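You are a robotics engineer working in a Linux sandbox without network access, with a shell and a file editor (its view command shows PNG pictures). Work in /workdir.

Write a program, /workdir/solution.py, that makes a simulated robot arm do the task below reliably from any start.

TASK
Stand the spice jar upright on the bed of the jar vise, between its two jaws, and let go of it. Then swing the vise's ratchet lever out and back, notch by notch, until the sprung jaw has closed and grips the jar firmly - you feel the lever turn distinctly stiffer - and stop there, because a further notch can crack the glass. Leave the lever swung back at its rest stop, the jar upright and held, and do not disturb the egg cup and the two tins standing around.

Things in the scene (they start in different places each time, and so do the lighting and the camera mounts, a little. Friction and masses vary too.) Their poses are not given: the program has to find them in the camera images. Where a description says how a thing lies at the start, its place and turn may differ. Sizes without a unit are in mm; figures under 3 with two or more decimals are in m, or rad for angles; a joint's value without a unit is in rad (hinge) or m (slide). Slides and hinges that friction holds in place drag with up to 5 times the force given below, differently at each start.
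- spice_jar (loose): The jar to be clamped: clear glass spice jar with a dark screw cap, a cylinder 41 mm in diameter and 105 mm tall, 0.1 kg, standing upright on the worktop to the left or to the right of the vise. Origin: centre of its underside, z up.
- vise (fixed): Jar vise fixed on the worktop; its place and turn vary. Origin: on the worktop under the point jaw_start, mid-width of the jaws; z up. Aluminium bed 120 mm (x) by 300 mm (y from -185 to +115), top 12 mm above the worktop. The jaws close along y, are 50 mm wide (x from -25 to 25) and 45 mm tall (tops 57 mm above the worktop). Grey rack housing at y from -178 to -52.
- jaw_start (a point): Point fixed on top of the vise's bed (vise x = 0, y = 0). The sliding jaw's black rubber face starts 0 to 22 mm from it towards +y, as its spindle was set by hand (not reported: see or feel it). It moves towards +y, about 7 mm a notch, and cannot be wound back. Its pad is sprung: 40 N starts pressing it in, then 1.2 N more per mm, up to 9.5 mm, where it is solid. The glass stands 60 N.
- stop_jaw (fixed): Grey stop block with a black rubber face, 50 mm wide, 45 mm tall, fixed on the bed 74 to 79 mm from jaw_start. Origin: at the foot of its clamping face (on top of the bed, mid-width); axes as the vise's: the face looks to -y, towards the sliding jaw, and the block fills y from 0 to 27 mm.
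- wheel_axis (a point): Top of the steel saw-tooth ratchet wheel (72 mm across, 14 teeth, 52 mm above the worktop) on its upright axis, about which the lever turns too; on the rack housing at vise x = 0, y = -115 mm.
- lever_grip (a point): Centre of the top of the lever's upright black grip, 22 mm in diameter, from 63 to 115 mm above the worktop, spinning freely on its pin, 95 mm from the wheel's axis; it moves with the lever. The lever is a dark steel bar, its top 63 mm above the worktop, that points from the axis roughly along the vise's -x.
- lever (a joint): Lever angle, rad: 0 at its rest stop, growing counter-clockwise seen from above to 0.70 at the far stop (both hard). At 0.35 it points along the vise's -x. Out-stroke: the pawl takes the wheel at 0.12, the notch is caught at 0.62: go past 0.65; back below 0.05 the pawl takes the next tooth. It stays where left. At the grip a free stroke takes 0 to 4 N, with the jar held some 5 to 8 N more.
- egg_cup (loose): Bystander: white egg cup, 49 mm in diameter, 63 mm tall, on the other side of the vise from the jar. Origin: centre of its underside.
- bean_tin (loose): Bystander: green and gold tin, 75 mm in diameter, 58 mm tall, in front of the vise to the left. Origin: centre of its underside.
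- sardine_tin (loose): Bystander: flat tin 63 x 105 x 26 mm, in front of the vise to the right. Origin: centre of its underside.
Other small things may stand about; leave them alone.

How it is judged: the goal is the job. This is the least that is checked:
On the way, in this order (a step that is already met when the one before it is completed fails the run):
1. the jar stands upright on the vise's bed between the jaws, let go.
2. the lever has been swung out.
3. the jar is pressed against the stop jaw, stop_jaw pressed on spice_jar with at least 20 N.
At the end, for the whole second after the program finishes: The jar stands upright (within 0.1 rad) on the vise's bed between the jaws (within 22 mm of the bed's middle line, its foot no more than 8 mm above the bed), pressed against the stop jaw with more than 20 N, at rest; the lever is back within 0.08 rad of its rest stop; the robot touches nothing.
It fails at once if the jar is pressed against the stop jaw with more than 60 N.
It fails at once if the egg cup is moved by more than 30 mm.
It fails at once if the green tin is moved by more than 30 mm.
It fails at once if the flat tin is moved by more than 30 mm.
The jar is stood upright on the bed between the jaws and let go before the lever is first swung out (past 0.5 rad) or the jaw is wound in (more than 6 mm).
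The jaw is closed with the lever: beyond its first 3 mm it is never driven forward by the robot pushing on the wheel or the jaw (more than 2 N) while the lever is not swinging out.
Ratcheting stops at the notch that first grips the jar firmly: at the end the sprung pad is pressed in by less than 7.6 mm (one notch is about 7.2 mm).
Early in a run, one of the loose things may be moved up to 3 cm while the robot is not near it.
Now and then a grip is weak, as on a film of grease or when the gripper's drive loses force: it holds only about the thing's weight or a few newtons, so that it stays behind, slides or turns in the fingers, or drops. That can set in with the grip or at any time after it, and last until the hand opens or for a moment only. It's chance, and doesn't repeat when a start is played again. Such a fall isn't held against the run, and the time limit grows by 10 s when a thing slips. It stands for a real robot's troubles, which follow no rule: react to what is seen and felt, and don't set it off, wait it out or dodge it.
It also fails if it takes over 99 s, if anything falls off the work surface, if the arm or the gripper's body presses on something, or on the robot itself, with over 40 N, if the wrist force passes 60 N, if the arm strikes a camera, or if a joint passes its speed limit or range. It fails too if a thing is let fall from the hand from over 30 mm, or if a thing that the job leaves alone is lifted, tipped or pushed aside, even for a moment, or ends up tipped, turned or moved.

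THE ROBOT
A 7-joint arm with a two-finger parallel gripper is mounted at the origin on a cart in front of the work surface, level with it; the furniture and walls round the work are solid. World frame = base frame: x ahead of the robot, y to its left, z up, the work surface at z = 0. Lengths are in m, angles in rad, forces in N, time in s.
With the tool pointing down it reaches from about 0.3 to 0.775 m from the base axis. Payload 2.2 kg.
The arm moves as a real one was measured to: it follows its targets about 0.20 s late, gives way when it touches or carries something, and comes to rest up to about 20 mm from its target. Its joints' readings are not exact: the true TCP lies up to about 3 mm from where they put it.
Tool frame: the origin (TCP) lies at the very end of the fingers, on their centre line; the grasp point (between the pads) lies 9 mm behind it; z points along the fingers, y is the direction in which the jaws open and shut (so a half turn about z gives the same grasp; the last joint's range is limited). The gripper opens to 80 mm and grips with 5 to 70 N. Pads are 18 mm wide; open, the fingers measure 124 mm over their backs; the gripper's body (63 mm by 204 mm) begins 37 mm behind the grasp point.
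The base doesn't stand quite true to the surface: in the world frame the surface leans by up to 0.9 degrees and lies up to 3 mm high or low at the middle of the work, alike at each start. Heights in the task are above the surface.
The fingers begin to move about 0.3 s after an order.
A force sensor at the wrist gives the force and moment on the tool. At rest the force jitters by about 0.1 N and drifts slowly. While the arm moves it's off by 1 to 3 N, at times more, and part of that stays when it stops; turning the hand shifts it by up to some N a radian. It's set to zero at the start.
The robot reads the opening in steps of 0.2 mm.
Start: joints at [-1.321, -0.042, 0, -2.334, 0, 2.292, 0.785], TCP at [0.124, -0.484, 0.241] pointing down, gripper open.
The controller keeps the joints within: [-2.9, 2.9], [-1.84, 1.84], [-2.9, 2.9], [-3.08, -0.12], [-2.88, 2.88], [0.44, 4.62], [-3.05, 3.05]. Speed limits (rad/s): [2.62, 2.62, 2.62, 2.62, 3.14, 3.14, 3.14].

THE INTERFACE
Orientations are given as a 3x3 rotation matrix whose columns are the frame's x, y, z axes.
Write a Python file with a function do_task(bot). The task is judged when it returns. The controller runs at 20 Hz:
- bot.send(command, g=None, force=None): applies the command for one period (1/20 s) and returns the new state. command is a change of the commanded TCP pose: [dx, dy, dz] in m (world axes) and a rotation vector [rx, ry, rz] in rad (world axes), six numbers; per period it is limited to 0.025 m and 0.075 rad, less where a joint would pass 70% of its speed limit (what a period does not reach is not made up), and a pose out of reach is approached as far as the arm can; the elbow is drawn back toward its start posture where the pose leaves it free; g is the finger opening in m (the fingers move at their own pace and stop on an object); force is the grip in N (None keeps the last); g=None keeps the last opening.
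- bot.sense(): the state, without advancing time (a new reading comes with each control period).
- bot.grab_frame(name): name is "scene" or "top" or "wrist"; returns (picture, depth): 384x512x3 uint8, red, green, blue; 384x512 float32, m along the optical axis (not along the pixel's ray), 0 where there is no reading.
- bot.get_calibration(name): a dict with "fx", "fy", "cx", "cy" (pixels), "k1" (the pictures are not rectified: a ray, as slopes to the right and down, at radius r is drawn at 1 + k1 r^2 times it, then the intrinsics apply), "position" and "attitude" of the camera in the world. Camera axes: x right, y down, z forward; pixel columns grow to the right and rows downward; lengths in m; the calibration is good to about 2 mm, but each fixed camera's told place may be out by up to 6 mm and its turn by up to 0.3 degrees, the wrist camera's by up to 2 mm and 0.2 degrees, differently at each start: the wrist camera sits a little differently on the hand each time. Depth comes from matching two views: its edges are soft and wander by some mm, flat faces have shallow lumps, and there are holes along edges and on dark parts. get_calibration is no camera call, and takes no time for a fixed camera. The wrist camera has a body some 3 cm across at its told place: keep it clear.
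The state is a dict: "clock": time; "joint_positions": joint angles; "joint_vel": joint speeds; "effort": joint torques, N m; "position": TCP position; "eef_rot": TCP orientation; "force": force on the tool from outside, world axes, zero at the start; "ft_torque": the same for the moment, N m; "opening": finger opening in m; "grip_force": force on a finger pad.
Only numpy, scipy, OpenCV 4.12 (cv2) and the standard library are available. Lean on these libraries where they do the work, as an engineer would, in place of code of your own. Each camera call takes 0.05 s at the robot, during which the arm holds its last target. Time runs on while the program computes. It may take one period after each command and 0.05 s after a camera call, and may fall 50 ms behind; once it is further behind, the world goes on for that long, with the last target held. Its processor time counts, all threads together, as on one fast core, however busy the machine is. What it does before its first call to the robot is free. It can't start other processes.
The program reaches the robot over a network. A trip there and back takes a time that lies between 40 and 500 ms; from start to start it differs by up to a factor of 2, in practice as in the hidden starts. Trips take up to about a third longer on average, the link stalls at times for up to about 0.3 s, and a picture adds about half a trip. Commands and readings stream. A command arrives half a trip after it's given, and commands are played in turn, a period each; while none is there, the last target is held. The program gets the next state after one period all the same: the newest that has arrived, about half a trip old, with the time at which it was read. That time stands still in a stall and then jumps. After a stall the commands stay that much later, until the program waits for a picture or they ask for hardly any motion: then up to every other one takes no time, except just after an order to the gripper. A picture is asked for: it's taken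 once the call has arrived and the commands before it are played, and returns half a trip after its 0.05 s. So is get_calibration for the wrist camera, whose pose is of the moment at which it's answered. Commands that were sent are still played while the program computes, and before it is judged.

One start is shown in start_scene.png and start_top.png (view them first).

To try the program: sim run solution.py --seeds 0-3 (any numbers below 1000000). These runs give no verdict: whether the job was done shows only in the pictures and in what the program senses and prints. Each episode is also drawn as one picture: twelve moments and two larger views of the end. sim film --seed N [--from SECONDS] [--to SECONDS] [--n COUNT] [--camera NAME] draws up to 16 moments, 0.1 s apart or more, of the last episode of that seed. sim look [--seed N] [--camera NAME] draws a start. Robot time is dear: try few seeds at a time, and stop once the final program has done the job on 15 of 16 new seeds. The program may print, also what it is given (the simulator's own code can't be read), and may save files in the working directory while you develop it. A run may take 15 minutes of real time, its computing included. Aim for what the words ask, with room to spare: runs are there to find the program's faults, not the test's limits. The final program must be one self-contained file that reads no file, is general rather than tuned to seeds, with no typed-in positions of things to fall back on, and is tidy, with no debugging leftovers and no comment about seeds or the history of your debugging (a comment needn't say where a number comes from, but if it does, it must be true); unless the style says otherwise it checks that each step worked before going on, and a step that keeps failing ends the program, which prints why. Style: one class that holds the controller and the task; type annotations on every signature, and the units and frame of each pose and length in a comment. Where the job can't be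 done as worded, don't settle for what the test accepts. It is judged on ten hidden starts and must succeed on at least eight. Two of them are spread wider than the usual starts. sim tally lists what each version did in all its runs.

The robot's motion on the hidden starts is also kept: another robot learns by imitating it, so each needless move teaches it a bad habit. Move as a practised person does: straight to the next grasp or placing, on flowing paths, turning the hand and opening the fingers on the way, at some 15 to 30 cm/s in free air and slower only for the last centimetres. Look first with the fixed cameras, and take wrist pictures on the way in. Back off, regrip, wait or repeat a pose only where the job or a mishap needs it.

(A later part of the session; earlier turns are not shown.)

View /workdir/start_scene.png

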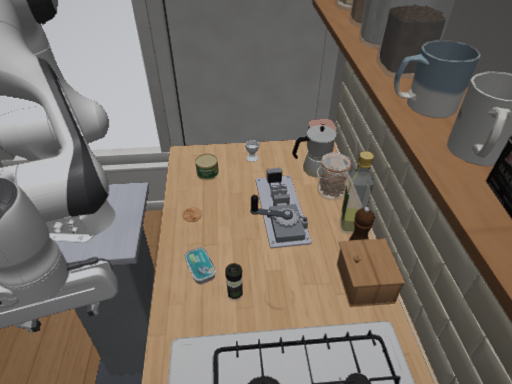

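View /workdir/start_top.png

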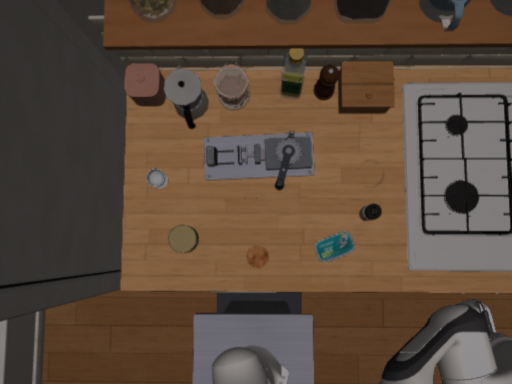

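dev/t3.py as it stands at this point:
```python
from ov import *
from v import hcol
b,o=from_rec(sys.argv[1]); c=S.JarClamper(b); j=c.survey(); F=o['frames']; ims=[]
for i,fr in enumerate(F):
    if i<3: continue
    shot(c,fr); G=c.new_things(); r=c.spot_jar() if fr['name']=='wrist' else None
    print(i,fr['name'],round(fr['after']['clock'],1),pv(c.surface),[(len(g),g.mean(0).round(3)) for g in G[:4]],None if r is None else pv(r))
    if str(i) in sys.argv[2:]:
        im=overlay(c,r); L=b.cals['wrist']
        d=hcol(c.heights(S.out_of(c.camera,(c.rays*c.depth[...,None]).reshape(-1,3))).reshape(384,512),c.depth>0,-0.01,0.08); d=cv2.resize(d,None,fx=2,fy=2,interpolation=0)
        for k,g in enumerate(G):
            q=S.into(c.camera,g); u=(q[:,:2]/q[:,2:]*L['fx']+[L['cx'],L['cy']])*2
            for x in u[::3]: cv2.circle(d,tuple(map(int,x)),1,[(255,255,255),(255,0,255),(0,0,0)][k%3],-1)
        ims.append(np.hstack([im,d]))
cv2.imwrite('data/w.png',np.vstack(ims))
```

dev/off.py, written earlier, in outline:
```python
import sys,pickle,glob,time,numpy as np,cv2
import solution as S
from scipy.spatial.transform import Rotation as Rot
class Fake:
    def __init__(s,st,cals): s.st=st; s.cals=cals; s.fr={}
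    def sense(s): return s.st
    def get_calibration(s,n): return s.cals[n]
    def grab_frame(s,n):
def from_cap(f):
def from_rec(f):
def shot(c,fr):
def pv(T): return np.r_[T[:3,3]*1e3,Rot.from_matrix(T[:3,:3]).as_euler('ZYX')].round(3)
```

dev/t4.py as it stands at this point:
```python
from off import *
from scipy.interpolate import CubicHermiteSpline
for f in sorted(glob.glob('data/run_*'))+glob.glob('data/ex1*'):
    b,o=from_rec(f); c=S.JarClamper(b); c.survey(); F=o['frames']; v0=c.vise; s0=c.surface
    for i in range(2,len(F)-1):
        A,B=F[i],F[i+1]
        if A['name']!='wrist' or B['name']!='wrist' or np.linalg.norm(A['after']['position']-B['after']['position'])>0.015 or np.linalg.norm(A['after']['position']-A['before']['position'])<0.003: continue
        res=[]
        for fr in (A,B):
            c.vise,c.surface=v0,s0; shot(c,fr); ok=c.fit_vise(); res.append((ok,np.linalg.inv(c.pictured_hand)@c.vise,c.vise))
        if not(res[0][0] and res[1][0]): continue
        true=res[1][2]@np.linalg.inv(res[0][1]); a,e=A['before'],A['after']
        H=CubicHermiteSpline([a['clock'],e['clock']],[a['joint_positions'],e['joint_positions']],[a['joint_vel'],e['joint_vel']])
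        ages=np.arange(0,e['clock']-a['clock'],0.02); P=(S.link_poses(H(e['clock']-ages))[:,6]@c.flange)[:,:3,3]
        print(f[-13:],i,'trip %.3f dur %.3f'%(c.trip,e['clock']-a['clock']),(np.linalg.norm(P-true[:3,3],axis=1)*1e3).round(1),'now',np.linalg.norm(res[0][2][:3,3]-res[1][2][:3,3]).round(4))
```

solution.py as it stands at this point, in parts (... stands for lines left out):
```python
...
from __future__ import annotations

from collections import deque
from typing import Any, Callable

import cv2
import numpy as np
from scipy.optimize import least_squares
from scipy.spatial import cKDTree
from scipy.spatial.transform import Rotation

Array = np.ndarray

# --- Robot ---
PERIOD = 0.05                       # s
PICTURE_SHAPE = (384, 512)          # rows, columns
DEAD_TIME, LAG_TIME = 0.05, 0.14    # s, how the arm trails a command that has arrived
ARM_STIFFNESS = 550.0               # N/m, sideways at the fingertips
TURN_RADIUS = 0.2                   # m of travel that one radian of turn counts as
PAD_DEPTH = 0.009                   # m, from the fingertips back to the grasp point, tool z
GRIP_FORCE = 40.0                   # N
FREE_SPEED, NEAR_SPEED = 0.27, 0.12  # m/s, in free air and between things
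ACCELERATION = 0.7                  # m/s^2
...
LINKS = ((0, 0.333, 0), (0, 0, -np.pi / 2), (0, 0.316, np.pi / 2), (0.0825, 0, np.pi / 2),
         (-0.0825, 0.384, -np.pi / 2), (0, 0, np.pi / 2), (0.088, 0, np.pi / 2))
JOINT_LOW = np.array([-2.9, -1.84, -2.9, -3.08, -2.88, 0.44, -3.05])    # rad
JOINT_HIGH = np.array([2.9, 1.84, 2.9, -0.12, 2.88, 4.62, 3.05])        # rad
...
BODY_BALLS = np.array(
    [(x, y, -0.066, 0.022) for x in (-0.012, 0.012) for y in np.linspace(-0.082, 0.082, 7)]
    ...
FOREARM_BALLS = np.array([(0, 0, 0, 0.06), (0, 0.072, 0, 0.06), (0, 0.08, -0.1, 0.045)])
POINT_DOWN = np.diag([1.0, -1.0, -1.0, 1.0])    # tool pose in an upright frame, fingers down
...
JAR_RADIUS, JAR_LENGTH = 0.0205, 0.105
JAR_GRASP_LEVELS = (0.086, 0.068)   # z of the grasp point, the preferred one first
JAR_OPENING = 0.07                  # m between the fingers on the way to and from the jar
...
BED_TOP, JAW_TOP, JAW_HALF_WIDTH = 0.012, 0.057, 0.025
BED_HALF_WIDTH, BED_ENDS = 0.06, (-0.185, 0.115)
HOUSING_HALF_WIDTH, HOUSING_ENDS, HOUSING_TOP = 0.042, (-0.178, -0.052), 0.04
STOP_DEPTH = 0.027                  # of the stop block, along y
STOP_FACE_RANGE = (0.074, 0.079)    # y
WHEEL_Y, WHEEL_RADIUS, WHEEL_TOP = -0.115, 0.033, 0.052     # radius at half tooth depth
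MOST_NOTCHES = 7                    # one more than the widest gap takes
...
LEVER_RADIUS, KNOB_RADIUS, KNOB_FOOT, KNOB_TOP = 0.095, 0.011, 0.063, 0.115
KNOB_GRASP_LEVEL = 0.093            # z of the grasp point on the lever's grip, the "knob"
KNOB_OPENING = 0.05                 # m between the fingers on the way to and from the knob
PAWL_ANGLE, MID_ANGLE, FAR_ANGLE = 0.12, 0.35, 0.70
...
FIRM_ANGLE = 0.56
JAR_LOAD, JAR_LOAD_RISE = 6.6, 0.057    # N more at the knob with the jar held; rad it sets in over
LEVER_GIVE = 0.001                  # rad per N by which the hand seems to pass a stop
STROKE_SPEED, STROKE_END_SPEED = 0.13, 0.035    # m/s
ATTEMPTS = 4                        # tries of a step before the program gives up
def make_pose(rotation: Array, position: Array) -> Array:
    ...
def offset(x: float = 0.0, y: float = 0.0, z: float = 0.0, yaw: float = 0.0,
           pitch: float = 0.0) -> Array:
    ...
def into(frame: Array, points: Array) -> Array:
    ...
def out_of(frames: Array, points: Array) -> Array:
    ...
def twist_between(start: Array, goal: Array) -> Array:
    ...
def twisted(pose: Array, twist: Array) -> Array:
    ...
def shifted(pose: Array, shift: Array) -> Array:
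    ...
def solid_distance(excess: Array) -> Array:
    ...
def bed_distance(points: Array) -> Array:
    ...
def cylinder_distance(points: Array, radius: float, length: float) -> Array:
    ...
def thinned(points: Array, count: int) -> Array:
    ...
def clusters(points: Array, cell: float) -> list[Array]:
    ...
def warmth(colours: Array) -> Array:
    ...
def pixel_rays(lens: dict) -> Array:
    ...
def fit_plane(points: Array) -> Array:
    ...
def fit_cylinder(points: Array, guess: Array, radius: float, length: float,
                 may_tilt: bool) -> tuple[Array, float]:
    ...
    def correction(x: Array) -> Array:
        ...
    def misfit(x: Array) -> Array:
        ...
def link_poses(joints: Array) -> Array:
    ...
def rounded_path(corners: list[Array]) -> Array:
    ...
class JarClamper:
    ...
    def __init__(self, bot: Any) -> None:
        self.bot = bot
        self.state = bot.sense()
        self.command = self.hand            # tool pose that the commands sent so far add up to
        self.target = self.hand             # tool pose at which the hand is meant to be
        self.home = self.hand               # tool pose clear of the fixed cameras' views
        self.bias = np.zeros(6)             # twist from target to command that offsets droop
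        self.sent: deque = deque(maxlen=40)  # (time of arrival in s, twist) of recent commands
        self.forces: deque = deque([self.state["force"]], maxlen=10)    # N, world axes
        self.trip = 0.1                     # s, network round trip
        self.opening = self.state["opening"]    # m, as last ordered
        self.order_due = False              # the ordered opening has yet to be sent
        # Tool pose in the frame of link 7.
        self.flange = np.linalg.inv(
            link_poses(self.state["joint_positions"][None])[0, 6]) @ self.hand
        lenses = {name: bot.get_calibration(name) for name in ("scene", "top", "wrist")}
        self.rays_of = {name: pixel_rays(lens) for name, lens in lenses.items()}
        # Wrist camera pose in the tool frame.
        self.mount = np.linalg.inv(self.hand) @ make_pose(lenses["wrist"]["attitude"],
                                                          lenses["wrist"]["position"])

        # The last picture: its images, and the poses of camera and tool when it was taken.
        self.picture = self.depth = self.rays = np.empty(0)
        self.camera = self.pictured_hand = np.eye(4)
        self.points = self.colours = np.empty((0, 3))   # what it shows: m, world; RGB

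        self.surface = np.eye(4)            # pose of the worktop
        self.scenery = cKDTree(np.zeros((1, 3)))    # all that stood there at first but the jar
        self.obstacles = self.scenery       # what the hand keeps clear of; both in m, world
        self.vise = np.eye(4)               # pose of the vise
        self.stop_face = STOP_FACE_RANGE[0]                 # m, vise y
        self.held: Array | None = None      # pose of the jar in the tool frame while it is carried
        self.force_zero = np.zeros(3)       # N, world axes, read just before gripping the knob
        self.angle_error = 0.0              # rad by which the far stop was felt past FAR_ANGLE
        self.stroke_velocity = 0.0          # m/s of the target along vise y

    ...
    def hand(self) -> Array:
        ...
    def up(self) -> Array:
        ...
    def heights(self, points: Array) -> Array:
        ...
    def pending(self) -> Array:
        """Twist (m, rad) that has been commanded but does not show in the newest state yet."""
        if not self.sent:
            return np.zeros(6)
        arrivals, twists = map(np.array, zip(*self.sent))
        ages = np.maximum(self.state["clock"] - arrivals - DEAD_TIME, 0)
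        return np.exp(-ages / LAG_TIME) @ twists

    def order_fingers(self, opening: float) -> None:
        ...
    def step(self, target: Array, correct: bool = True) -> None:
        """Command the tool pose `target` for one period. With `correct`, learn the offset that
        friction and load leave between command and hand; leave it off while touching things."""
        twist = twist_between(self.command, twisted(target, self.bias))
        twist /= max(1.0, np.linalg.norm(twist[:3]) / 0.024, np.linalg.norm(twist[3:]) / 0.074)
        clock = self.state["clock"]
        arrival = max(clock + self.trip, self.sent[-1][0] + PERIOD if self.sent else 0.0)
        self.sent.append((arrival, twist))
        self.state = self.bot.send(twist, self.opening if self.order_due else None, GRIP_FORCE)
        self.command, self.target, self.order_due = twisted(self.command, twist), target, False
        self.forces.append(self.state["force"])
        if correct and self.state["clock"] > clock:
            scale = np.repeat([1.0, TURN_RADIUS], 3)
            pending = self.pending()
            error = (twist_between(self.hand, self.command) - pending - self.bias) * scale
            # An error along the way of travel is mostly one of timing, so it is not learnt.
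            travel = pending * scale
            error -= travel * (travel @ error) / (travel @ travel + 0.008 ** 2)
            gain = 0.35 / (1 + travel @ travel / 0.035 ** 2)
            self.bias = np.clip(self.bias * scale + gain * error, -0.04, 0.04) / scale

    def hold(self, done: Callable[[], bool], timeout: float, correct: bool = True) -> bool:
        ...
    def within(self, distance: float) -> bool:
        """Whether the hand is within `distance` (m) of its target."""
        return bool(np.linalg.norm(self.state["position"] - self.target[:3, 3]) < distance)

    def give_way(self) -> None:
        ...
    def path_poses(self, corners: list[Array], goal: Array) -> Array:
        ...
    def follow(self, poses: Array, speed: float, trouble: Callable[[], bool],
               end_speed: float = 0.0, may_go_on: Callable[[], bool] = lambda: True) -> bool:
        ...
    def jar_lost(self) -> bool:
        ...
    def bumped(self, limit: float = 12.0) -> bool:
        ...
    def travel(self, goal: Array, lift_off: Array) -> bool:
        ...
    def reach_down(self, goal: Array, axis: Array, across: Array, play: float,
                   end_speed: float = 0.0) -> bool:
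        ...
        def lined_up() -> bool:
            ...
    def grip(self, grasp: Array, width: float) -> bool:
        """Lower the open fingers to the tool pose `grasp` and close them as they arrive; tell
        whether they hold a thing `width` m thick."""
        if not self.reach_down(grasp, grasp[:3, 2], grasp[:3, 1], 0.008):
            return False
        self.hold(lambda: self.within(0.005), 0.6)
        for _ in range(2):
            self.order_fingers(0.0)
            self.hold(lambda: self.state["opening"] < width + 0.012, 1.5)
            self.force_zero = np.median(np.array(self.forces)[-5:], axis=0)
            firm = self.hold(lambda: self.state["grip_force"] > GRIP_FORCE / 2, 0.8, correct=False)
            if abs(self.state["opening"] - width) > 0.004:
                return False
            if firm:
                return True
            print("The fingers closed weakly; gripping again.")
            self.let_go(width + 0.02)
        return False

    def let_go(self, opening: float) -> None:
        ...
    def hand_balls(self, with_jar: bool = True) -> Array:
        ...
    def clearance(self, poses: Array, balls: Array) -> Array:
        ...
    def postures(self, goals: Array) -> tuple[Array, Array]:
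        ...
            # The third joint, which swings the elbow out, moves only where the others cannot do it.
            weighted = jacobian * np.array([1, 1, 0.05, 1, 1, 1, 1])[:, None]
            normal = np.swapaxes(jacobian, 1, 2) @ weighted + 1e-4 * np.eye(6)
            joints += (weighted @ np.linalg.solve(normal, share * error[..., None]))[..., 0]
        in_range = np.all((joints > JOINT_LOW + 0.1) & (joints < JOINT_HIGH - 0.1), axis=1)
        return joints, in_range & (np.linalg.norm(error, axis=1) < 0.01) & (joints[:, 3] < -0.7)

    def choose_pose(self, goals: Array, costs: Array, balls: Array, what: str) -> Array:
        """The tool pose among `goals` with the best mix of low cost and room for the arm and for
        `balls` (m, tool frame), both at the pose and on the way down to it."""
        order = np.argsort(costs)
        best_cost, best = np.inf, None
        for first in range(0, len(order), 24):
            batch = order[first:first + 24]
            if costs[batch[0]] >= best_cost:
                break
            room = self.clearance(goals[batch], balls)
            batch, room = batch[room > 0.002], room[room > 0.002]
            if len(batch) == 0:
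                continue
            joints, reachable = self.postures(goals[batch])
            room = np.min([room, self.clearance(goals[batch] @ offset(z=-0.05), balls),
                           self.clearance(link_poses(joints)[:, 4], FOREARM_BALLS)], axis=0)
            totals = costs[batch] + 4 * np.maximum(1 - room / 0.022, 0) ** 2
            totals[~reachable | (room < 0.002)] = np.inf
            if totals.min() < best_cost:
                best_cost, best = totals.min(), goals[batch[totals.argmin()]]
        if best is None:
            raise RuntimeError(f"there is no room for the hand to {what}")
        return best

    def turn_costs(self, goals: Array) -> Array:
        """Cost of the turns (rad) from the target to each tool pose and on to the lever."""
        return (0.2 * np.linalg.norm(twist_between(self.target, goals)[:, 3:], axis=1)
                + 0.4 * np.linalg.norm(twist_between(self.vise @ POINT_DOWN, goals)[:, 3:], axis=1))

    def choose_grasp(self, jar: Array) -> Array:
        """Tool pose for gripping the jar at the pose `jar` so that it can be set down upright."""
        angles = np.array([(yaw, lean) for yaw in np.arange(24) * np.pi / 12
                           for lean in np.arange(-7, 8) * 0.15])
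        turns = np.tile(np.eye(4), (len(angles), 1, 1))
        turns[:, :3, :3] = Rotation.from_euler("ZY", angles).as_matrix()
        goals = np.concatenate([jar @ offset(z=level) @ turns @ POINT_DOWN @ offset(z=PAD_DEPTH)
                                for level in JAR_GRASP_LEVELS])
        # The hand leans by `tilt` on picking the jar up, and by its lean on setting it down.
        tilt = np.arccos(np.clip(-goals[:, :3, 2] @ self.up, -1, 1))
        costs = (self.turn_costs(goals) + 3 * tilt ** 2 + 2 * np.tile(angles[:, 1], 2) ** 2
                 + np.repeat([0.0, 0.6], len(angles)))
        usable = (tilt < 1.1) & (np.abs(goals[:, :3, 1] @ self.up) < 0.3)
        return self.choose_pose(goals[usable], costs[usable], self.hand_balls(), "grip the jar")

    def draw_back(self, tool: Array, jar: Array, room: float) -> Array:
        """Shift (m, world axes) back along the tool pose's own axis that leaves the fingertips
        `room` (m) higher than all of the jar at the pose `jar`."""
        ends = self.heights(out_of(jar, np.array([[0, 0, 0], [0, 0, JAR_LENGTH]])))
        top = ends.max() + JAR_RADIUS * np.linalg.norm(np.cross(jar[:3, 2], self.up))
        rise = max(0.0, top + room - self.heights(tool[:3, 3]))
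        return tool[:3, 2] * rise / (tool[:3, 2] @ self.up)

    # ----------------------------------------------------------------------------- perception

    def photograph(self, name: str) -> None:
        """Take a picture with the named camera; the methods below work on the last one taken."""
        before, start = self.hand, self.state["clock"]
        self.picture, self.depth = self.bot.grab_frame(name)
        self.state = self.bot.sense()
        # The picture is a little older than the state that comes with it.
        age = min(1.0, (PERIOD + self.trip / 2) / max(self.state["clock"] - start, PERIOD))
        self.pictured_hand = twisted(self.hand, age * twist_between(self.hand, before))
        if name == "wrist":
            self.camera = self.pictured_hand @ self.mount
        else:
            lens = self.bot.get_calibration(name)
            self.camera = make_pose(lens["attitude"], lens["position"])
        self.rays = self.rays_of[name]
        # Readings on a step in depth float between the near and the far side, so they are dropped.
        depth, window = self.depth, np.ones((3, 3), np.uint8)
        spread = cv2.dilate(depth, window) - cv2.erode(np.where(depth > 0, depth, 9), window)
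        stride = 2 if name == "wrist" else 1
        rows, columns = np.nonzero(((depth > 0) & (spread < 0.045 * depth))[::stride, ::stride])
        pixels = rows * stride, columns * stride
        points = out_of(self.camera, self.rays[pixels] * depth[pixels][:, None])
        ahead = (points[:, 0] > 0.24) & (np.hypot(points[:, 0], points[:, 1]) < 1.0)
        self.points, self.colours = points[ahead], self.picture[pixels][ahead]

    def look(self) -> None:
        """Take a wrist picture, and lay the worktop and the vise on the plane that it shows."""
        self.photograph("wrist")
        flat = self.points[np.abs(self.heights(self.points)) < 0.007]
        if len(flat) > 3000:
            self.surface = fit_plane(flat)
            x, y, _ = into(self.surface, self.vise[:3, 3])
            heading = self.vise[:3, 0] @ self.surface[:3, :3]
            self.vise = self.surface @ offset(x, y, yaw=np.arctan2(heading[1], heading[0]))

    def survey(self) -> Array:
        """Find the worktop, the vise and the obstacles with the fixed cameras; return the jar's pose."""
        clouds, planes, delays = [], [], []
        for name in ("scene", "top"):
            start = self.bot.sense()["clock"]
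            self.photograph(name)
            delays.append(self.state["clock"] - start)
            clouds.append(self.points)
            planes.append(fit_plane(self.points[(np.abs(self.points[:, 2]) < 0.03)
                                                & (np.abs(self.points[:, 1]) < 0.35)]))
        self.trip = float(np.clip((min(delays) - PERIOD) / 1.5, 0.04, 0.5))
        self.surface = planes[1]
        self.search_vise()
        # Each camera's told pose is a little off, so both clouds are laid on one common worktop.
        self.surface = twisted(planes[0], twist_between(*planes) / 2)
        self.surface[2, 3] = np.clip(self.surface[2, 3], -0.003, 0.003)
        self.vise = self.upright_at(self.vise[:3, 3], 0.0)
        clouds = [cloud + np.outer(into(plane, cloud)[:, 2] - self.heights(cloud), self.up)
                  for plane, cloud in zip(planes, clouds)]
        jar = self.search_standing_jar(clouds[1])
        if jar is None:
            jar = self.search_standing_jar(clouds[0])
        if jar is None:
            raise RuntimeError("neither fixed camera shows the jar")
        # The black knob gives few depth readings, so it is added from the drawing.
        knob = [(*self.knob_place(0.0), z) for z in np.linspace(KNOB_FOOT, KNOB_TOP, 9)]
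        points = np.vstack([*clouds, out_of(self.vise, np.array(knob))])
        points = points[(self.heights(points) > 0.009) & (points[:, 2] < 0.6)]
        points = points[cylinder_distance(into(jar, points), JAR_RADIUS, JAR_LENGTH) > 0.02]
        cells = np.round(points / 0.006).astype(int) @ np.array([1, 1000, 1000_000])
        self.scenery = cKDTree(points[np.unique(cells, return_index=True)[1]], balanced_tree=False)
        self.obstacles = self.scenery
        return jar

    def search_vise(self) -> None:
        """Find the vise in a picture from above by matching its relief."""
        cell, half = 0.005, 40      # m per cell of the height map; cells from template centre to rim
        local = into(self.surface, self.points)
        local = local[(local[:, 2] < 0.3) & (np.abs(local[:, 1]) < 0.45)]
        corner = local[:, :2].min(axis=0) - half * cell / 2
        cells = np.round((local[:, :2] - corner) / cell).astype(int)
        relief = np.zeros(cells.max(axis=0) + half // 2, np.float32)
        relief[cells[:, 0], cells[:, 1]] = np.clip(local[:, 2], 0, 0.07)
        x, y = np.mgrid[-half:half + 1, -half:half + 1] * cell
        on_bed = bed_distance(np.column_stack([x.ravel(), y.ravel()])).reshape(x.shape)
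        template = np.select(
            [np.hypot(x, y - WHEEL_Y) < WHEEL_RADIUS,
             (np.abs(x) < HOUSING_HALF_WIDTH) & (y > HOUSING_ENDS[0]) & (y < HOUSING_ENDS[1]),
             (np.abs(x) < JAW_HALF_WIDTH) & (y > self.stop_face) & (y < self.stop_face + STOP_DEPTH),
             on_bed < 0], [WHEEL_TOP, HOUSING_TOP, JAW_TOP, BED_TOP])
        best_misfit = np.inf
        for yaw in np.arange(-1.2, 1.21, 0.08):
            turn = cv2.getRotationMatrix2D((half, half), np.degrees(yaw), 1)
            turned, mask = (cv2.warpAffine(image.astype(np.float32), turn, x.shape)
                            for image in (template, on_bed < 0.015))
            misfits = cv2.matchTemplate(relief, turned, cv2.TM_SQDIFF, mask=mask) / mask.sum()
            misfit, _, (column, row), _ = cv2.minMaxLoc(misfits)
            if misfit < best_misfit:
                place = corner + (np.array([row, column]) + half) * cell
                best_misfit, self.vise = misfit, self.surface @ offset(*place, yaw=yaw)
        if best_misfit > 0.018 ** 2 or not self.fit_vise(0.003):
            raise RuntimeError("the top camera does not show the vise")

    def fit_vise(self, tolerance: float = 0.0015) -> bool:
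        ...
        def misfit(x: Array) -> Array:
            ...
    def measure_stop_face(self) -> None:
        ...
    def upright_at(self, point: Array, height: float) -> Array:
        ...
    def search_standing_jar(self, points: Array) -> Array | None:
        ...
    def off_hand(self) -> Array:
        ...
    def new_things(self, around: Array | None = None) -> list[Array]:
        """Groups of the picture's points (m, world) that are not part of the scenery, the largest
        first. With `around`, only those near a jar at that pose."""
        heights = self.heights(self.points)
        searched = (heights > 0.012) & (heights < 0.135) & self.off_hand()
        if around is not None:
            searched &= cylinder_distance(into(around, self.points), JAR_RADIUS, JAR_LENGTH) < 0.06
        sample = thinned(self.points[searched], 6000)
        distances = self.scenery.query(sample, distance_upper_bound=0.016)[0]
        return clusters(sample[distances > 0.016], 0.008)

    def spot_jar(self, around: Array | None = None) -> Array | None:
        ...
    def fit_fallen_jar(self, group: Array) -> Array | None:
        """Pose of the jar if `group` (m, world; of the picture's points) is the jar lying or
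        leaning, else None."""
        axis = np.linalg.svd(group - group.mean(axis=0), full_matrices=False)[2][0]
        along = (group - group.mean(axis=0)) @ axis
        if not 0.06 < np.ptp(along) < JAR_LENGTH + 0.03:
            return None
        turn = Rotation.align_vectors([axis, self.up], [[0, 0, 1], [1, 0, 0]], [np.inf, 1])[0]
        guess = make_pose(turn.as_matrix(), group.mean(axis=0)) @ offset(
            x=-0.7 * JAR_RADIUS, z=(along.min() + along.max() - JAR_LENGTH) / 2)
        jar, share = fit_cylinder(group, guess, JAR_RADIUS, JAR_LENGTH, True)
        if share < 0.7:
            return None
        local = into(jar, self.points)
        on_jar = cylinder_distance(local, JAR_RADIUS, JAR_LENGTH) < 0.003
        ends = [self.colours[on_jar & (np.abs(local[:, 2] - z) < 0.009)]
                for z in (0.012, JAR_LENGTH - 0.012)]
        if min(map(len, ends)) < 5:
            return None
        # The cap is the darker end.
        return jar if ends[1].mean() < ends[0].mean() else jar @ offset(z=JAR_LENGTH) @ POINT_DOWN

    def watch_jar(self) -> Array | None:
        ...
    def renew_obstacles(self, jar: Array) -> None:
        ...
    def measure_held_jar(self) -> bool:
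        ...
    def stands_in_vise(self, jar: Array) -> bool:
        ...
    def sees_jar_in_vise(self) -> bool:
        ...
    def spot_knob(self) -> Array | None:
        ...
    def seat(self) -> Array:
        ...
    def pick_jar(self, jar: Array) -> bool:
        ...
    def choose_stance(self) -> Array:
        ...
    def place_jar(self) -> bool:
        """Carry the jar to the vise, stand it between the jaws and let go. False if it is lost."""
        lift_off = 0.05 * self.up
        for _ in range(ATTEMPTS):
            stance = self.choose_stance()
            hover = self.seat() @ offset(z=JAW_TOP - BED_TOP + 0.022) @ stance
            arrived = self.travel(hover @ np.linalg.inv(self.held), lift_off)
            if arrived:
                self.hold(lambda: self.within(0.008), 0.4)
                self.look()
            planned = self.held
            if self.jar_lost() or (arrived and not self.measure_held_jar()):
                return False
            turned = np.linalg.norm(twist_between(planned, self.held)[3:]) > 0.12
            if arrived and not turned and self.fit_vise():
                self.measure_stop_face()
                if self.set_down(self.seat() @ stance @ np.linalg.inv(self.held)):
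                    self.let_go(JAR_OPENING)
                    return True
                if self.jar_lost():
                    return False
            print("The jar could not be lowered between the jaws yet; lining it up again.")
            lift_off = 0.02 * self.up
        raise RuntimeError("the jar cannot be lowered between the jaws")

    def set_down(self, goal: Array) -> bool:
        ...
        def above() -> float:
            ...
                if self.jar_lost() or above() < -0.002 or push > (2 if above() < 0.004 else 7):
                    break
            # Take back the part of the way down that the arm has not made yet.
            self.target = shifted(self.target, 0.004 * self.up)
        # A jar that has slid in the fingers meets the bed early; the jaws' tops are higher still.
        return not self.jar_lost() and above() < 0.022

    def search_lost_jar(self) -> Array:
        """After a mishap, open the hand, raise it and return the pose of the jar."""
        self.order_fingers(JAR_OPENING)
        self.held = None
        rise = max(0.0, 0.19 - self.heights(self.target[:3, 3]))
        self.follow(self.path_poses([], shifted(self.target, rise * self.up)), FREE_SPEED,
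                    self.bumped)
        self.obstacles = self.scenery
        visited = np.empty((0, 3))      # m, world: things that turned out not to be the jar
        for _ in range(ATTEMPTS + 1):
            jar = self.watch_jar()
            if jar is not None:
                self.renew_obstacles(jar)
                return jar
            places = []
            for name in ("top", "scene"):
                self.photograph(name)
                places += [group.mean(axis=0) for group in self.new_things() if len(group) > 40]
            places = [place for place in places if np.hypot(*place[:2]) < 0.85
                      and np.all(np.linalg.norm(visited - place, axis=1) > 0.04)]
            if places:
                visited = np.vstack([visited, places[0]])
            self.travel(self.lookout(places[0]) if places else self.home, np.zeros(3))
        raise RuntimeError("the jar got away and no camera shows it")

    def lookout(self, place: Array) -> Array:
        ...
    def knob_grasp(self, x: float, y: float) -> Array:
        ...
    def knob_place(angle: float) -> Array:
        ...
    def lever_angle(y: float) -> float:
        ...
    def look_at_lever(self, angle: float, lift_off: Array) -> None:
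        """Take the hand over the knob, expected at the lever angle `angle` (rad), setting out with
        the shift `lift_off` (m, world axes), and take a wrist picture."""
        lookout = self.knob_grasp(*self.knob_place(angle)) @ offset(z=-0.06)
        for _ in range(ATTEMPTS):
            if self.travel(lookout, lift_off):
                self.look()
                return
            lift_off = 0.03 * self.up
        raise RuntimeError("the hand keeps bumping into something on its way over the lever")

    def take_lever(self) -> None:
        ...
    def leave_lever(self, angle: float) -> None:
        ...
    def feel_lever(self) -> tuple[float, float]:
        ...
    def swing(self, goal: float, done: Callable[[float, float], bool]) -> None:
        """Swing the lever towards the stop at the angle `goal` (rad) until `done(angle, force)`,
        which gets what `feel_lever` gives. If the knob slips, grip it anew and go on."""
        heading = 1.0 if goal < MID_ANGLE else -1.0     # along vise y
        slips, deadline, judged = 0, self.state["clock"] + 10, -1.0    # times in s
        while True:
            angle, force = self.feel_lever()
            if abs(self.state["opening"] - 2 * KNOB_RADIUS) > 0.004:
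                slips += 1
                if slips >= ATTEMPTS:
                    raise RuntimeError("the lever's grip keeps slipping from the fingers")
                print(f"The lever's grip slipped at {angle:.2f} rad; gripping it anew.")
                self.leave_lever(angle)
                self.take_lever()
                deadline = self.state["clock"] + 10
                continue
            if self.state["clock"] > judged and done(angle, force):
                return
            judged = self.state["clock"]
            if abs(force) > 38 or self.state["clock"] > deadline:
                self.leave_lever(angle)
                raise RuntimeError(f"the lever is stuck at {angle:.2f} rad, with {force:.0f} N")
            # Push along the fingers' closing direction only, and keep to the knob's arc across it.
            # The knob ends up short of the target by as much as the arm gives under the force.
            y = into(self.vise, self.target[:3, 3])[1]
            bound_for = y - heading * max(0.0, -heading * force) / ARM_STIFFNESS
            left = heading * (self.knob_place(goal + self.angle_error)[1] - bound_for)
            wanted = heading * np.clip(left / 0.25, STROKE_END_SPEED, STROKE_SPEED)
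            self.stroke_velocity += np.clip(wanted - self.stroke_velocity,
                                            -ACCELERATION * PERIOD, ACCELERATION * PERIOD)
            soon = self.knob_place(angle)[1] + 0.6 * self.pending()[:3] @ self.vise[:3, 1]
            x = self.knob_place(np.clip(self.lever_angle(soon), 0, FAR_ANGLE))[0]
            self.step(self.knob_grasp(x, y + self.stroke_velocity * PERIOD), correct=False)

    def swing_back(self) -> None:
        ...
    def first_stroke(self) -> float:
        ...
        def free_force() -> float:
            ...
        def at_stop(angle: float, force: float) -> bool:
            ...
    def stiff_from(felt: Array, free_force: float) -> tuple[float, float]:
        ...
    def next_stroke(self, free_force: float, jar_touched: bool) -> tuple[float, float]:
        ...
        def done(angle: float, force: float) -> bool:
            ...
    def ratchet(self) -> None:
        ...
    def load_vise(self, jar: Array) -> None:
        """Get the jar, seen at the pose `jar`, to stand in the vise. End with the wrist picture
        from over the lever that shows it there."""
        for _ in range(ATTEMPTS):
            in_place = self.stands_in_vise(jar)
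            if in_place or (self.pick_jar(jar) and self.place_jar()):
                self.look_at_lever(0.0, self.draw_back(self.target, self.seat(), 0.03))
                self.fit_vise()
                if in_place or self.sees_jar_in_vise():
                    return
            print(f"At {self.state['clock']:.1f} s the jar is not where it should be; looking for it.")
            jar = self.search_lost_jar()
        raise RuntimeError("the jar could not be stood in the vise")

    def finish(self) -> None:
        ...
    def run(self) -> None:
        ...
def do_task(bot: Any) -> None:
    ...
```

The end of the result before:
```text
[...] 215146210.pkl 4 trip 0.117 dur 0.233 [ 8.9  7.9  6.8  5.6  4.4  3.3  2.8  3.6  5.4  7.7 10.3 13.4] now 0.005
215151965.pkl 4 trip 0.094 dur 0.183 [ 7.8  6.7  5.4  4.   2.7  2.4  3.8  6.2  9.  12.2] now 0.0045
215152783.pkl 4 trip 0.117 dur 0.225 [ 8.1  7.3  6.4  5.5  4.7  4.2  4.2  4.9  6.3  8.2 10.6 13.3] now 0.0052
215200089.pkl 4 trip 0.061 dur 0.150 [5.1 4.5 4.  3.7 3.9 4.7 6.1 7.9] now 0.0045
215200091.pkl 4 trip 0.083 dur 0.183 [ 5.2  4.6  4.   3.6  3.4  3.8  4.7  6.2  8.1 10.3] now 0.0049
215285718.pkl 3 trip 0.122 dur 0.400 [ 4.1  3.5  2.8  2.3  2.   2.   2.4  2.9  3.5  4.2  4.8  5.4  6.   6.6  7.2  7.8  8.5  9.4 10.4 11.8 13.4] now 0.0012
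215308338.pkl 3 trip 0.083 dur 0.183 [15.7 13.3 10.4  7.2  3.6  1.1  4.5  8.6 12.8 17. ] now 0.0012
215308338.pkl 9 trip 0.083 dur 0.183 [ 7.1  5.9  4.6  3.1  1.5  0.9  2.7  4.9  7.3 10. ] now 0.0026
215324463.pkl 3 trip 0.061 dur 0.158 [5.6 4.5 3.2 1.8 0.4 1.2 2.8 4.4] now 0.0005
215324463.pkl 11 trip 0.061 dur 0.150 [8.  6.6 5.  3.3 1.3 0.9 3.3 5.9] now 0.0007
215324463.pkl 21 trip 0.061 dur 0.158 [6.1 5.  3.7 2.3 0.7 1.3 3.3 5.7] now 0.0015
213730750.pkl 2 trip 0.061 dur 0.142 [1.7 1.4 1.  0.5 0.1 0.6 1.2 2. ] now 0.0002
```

```bash
cd /workdir; python3 - <<'E'
s=open('solution.py').read()
def rep(x,y):
    global s
    assert s.count(x)==1,(s.count(x),x)
    s=s.replace(x,y)
def between(a,b,new):
    global s
    i=s.index(a); j=s.index(b,i); s=s[:i]+new+s[j:]
rep("from scipy.optimize","from scipy.interpolate import CubicHermiteSpline\nfrom scipy.optimize")
rep("DEAD_TIME, LAG_TIME = 0.05, 0.14    # s, how the arm trails a command that has arrived","LAG_TIME = 0.1                      # s; the arm trails its commands by two such lags in a row")
rep('''        ages = np.maximum(self.state["clock"] - arrivals - DEAD_TIME, 0)
        return np.exp(-ages / LAG_TIME) @ twists''','''        ages = np.maximum(self.state["clock"] - arrivals, 0) / LAG_TIME
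        return ((1 + ages) * np.exp(-ages)) @ twists''')
rep("(time of arrival in s, twist)","(time in s when played, twist)")
rep("        self.sent: deque = deque(maxlen=40) ","        self.sent: deque = deque([(-1.0, np.zeros(6))], maxlen=40)\n        self.stalled = False                # no new state came with the last command\n        self.XX ")
between("        self.XX","        self.forces","")
rep("        self.sent: deque =","        # Recent commands: when each is played (s), and its twist.\n        self.sent: deque =")
rep("        if not self.sent:\n            return np.zeros(6)\n","")
rep('''        arrival = max(clock + self.trip, self.sent[-1][0] + PERIOD if self.sent else 0.0)
        self.sent.append((arrival, twist))
''','''        # A stall of the link holds up the commands too; those that hardly move catch up again.
        spacing = PERIOD * (2 if self.stalled else 1 if np.abs(twist).max() > 0.0005 else 0.5)
        self.sent.append((max(clock + self.trip, self.sent[-1][0] + spacing), twist))
''')
rep('''        if correct and self.state["clock"] > clock:''','''        self.stalled = self.state["clock"] <= clock
        if correct and not self.stalled:''')
rep("gain = 0.35 /","gain = 0.27 /")
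rep('''        slips, deadline, judged = 0, self.state["clock"] + 10, -1.0    # times in s\n''','''        slips, deadline = 0, self.state["clock"] + 10   # s\n''')
rep('''            if self.state["clock"] > judged and done(angle, force):
                return
            judged = self.state["clock"]
''','''            if not self.stalled and done(angle, force):
                return
''')
rep('''        """Whether the hand is within `distance` (m) of its target."""
        return bool(np.linalg.norm(self.state["position"] - self.target[:3, 3]) < distance)''','''        """Whether the hand is within `distance` (m) of its target, and bound to stay so."""
        error = self.state["position"] - self.target[:3, 3]
        return max(np.linalg.norm(error), np.linalg.norm(error + self.pending()[:3])) < distance''')
rep("        self.hold(lambda: self.within(0.005), 0.6)","        self.hold(lambda: self.within(0.006), 1.0)")
between("        before, start = self.hand, self.state","        if name == \"wrist\":\n            self.camera",'''        before = self.state
        self.picture, self.depth = self.bot.grab_frame(name)
        self.state, self.stalled = self.bot.sense(), False
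        # The picture is a little older than the state that comes with it, and the arm may be moving.
        start, end = min(before["clock"], self.state["clock"] - PERIOD), self.state["clock"]
        joints = CubicHermiteSpline(
            [start, end], *([before[key], self.state[key]] for key in ("joint_positions", "joint_vel")))
        taken = max(start, end - PERIOD - self.trip / 2)
        self.pictured_hand = link_poses(joints([taken]))[0, 6] @ self.flange
''')
between("        flat = self.points[np.abs(self.heights","    def survey",'''        flat = self.points[(np.abs(into(self.surveyed, self.points)[:, 2]) < 0.008)
                           & (warmth(self.colours) > self.wood_warmth / 2)]
        if len(flat) < 3000:
            return
        plane = fit_plane(flat)
        if plane[:3, 2] @ self.surveyed[:3, 2] > np.cos(0.025):
            self.surface = plane
            x, y, _ = into(plane, self.vise[:3, 3])
            heading = self.vise[:3, 0] @ plane[:3, :3]
            self.vise = plane @ offset(x, y, yaw=np.arctan2(heading[1], heading[0]))

''')
rep("        self.surface = np.eye(4)            # pose of the worktop\n","""        self.surveyed = np.eye(4)           # pose of the worktop, by the fixed cameras
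        self.surface = np.eye(4)            # ... and by the last wrist picture that showed it
        self.wood_warmth = 0.0              # `warmth` of its colour
""")
rep('''        self.surface = planes[1]
''','''        self.surface = planes[1]
        self.wood_warmth = np.median(warmth(self.colours[np.abs(self.heights(self.points)) < 0.003]))
''')
rep('''        self.search_vise()
''','''        self.search_vise()
        clouds[0] = clouds[0][~self.sees_through(clouds[0], "top")]
''')
rep('''        self.vise = self.upright_at(self.vise[:3, 3], 0.0)
''','''        self.surveyed, self.vise = self.surface, self.upright_at(self.vise[:3, 3], 0.0)
''')
rep('''    def search_vise(self)''','''    def sees_through(self, points: Array, name: str) -> Array:
        """Which world points (m) the last picture, by the named camera, shows to be empty air."""
        local, lens = into(self.camera, points), self.bot.get_calibration(name)
        pixels = local[:, :2] / local[:, 2:] * (lens["fx"], lens["fy"]) + (lens["cx"], lens["cy"])
        column, row = np.clip(pixels.round(), 0, np.flip(PICTURE_SHAPE) - 1).astype(int).T
        # Stray holes are closed; those on dark things stay, and hide what is behind them.
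        nearest = cv2.erode(cv2.medianBlur(self.depth, 3), np.ones((7, 7), np.uint8))
        return nearest[row, column] > local[:, 2] + 0.02

    def search_vise(self)''')
rep("return clusters(sample[distances > 0.016], 0.008)","return clusters(sample[distances > 0.016], 0.012)")
between("        if not 0.06 < np.ptp(along)","        local = into(jar, self.points)\n        on_jar",'''        if not 0.045 < np.ptp(along) < JAR_LENGTH + 0.03:
            return None
        turn = Rotation.align_vectors([axis, self.up], [[0, 0, 1], [1, 0, 0]], [np.inf, 1])[0]
        guess = make_pose(turn.as_matrix(), group.mean(axis=0)) @ offset(
            x=-0.7 * JAR_RADIUS, z=(along.min() + along.max() - JAR_LENGTH) / 2)
        jar, share = fit_cylinder(group, guess, JAR_RADIUS, JAR_LENGTH, True)
        # Part of it may lie too close to the scenery to count as new, so follow it to its ends.
        x, y, z = into(jar, self.points).T
        side = (np.abs(np.hypot(x, y) - JAR_RADIUS) < 0.003) & (x > JAR_RADIUS / 2) & (
            np.abs(z - JAR_LENGTH / 2) < JAR_LENGTH)
        if share < 0.7 or side.sum() < 40:
            return None
        low, high = np.percentile(z[side], [2, 98])
        if abs(high - low - JAR_LENGTH) > 0.02:
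            return None
        body = self.points[side & (z > low) & (z < high)]
        jar = fit_cylinder(np.vstack([body, group]), jar @ offset(z=(low + high - JAR_LENGTH) / 2),
                           JAR_RADIUS, JAR_LENGTH, True)[0]
''')
between("            places = []\n","            places = [place for",'''            places = [group.mean(axis=0) for group in self.new_things() if len(group) > 100]
            for name in ("top", "scene"):
                self.photograph(name)
                places += [group.mean(axis=0) for group in self.new_things() if len(group) > 40]
''')
# grasp choice with a fallback for shifting a fallen jar
rep('''balls: Array, what: str) -> Array:
        """The tool pose among `goals` with the best mix of low cost and room for the arm and for
        `balls` (m, tool frame), both at the pose and on the way down to it."""''','''balls: Array, what: str) -> Array:
        """The tool pose among `goals` with the best mix of low cost and room for the arm and for
        `balls` (m, tool frame), both at the pose and on the way down to it, to do `what`."""''')
between("    def choose_grasp","    def draw_back",'''    def choose_grasp(self, jar: Array) -> Array:
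        """Tool pose for gripping the jar at the pose `jar`: by the cap, so that it can be set down
        upright, or else, if it has fallen in an awkward place, across its body."""
        grasps = ([(level, lean, 2 * lean ** 2 + extra) for lean in np.arange(-7, 8) * 0.15
                   for level, extra in zip(JAR_GRASP_LEVELS, (0.0, 0.6))]
                  + [(level, side * (np.pi / 2 + lean), 7 + 20 * abs(level - JAR_LENGTH / 2))
                     for level in np.linspace(0.015, 0.09, 7) for side in (-1, 1)
                     for lean in (-0.3, 0, 0.3)])
        spins = np.array([offset(yaw=yaw) for yaw in np.arange(24) * np.pi / 12])
        holds = np.array([offset(z=level, pitch=lean) for level, lean, _ in grasps])
        goals = (jar @ spins[:, None] @ holds @ POINT_DOWN @ offset(z=PAD_DEPTH)).reshape(-1, 4, 4)
        # The hand leans by `tilt` on picking the jar up, and by its lean on setting it down.
        tilt = np.arccos(np.clip(-goals[:, :3, 2] @ self.up, -1, 1))
        roll = np.abs(goals[:, :3, 1] @ self.up)
        costs = np.tile([cost for _, _, cost in grasps], len(spins)) + 3 * tilt ** 2 + 5 * roll ** 2
        usable = (tilt < 1.1) & (roll < 0.4)
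        return self.choose_pose(goals[usable], costs[usable] + self.turn_costs(goals[usable]),
                                self.hand_balls(), "grip the jar")

''')
rep('''    def search_lost_jar(self)''','''    def lay_jar_in_the_open(self) -> None:
        """Lay the jar, gripped across its body, where there is room to grip it by the cap."""
        self.obstacles = self.scenery
        places = [(reach * np.cos(bearing), reach * np.sin(bearing), 0)     # m, world
                  for reach in np.arange(0.4, 0.61, 0.04) for bearing in np.arange(-0.7, 0.71, 0.1)]
        lying = np.array([offset(yaw=yaw, pitch=-np.pi / 2) for yaw in np.arange(8) * np.pi / 4])
        jars = np.concatenate([self.upright_at(np.array(place), JAR_RADIUS) @ lying
                               for place in places]) @ offset(z=-JAR_LENGTH / 2)
        # Roll the jar about its axis so that the hand is above it.
        lean = np.arctan2(*self.held[2, [0, 2]] * -1)
        regrasp = offset(z=JAR_GRASP_LEVELS[0], pitch=np.sign(lean) * 0.75) @ POINT_DOWN
        goals = jars @ offset(yaw=0 if lean > 0 else np.pi) @ np.linalg.inv(self.held)
        balls = self.hand_balls()
        later = np.column_stack([out_of(self.held @ regrasp, balls[:-5, :3]), balls[:-5, 3]])
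        moves = twist_between(self.target, goals)
        costs = 3 * np.linalg.norm(moves[:, :3], axis=1) + 0.3 * np.linalg.norm(moves[:, 3:], axis=1)
        goal = self.choose_pose(goals, costs, np.vstack([balls, later + (0, 0, 0, 0.005)]),
                                "lay the jar down")
        if self.travel(shifted(goal, 0.05 * self.up), 0.05 * self.up):
            if not self.set_down(goal) and not self.jar_lost():
                raise RuntimeError("something is in the way of laying the jar down")
            self.let_go(JAR_OPENING)
        elif not self.jar_lost():
            raise RuntimeError("the hand bumped into something while it moved the fallen jar")

    def search_lost_jar(self)''')
between("        for _ in range(ATTEMPTS):\n            in_place","        raise RuntimeError(\"the jar could not be stood",'''        for _ in range(ATTEMPTS + 2):
            in_place = self.stands_in_vise(jar)
            picked = not in_place and self.pick_jar(jar)
            if picked and self.held[2, 2] > -0.4:
                print("The fallen jar cannot be righted where it lies; moving it into the open.")
                self.lay_jar_in_the_open()
            elif in_place or (picked and self.place_jar()):
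                self.look_at_lever(0.0, self.draw_back(self.target, self.seat(), 0.03))
                self.fit_vise()
                if in_place or self.sees_jar_in_vise():
                    return
            print(f"At {self.state['clock']:.1f} s the jar is not in the vise; looking for it.")
            jar = self.search_lost_jar()
''')
open('solution.py','w').write(s)
E
export OMP_NUM_THREADS=1; python3 dev/t3.py data/run_215324463.pkl 6 11
cat > dev/t5.py <<'E'
from off import *
for f,i in(('data/run_215324463.pkl',12),('data/run_215308338.pkl',11)):
    b,o=from_rec(f); c=S.JarClamper(b); j=timed(c.survey); c.opening=0.07; timed(c.choose_grasp,j); shot(c,o['frames'][i]); c.target=c.hand; j=c.spot_jar(); timed(c.renew_obstacles,j)
    g=timed(c.choose_grasp,j); print(pv(j),pv(g),c.postures(g[None]),c.clearance(g[None],c.hand_balls()),pv(np.linalg.inv(g)@j))
    foot,axis=S.into(g,j[:3,3]),j[:3,2]@g[:3,:3]; c.held=S.offset(foot[0],0,foot[2],pitch=np.arctan2(-axis[0],-axis[2]))@S.POINT_DOWN; c.target=g; print(c.held)
    if c.held[2,2]>-0.4:
        def tr(goal,l): print(pv(goal),goal[:3,2],'jar',pv(goal@c.held),(goal@c.held)[:3,2]); return False
        c.travel=tr; c.jar_lost=lambda:True; timed(c.lay_jar_in_the_open)
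    else: st=c.choose_stance(); print(pv(c.seat()@st@np.linalg.inv(c.held)))
E
python3 dev/t5.py
```

```text
3 wrist 8.0 [595.76  113.322   0.668  -0.      0.011  -0.009] [(130, array([0.49 , 0.055, 0.046]))] None
4 wrist 8.3 [593.956  98.021   0.614  -0.      0.011  -0.009] [(427, array([0.452, 0.054, 0.046]))] [390.922  65.422  23.753   2.782  -1.476   0.138]
5 wrist 8.6 [591.127  91.469   0.666  -0.      0.011  -0.009] [(419, array([0.442, 0.043, 0.04 ]))] [387.54   50.254  23.82    0.403  -1.552   2.522]
6 wrist 8.9 [589.387  90.17    0.653  -0.      0.011  -0.009] [(405, array([0.44 , 0.029, 0.04 ]))] [384.439  38.959  23.801   0.472  -1.554   2.444]
7 wrist 9.2 [586.238  92.555   0.649  -0.      0.011  -0.009] [(390, array([0.435, 0.019, 0.041]))] [381.558  28.981  24.295   0.375  -1.551   2.539]
8 wrist 9.5 [582.957  92.688   0.685  -0.      0.011  -0.009] [(413, array([0.436, 0.01 , 0.041]))] [379.844  20.821  24.537   0.366  -1.551   2.548]
9 top 9.6 [582.957  92.688   0.685  -0.      0.011  -0.009] [(93, array([0.403, 0.015, 0.039]))] None
10 scene 9.8 [582.957  92.688   0.685  -0.      0.011  -0.009] [(66, array([0.409, 0.008, 0.036]))] None
11 wrist 11.1 [407.806  89.383   2.407  -0.      0.013  -0.009] [(673, array([0.431, 0.002, 0.041]))] None
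12 wrist 11.7 [403.644  83.382   2.41   -0.      0.009  -0.007] [(795, array([0.431, 0.002, 0.041]))] None
13 wrist 11.9 [404.006  85.708   2.338  -0.      0.013  -0.009] [(762, array([0.43 , 0.002, 0.041]))] None
14 top 12.1 [404.006  85.708   2.338  -0.      0.013  -0.009] [(19, array([0.441, 0.111, 0.023]))] None
15 scene 12.3 [404.006  85.708   2.338  -0.      0.013  -0.009] [(81, array([ 0.417, -0.001,  0.035]))] None
16 wrist 15.3 [ 341.152 -329.633    0.973   -0.       0.024   -0.004] [] None
17 wrist 15.6 [ 333.068 -333.629    1.304   -0.       0.023   -0.004] [] None
18 wrist 15.9 [ 337.834 -331.989    1.138   -0.       0.024   -0.004] [] None
19 top 16.1 [ 337.834 -331.989    1.138   -0.       0.024   -0.004] [(87, array([0.421, 0.002, 0.037])), (27, array([0.549, 0.326, 0.008])), (25, array([ 0.716, -0.037,  0.005])), (24, array([0.652, 0.026, 0.006]))] None
20 scene 16.2 [ 337.834 -331.989    1.138   -0.       0.024   -0.004] [(61, array([ 0.406, -0.   ,  0.035]))] None
21 wrist 20.0 [539.739 191.934   1.717  -0.      0.01   -0.007] [(487, array([0.442, 0.004, 0.041]))] [381.706   9.995  25.342   0.284  -1.552   2.636]
22 wrist 20.3 [551.715 195.048   1.8    -0.      0.009  -0.006] [(485, array([0.443, 0.004, 0.041]))] [389.213   8.335  25.602   0.114  -1.546   2.801]
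23 wrist 20.6 [552.539 196.205   1.759  -0.      0.009  -0.007] [(475, array([0.443, 0.004, 0.041]))] [382.003   9.4    25.781   0.134  -1.546   2.791]
   [survey 305 ms]   [choose_grasp 41 ms]
Traceback (most recent call last):
  File "/workdir/dev/t5.py", line 3, in <module>
    b,o=from_rec(f); c=S.JarClamper(b); j=timed(c.survey); c.opening=0.07; timed(c.choose_grasp,j); shot(c,o['frames'][i]); c.target=c.hand; j=c.spot_jar(); timed(c.renew_obstacles,j)
                                                                                                                                                             ~~~~~^^^^^^^^^^^^^^^^^^^^^
  File "/workdir/dev/off.py", line 27, in timed
    t=time.process_time(); r=f(*a); print('   [%s %.0f ms]'%(f.__name__,(time.process_time()-t)*1e3),end=''); return r
                             ~^^^^
  File "/workdir/solution.py", line 824, in renew_obstacles
    away = cylinder_distance(into(jar, fresh), JAR_RADIUS, JAR_LENGTH)
                             ~~~~^^^^^^^^^^^^
  File "/workdir/solution.py", line 94, in into
    return (points - frame[:3, 3]) @ frame[:3, :3]
                     ~~~~~^^^^^^^
TypeError: 'NoneType' object is not subscriptable
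```

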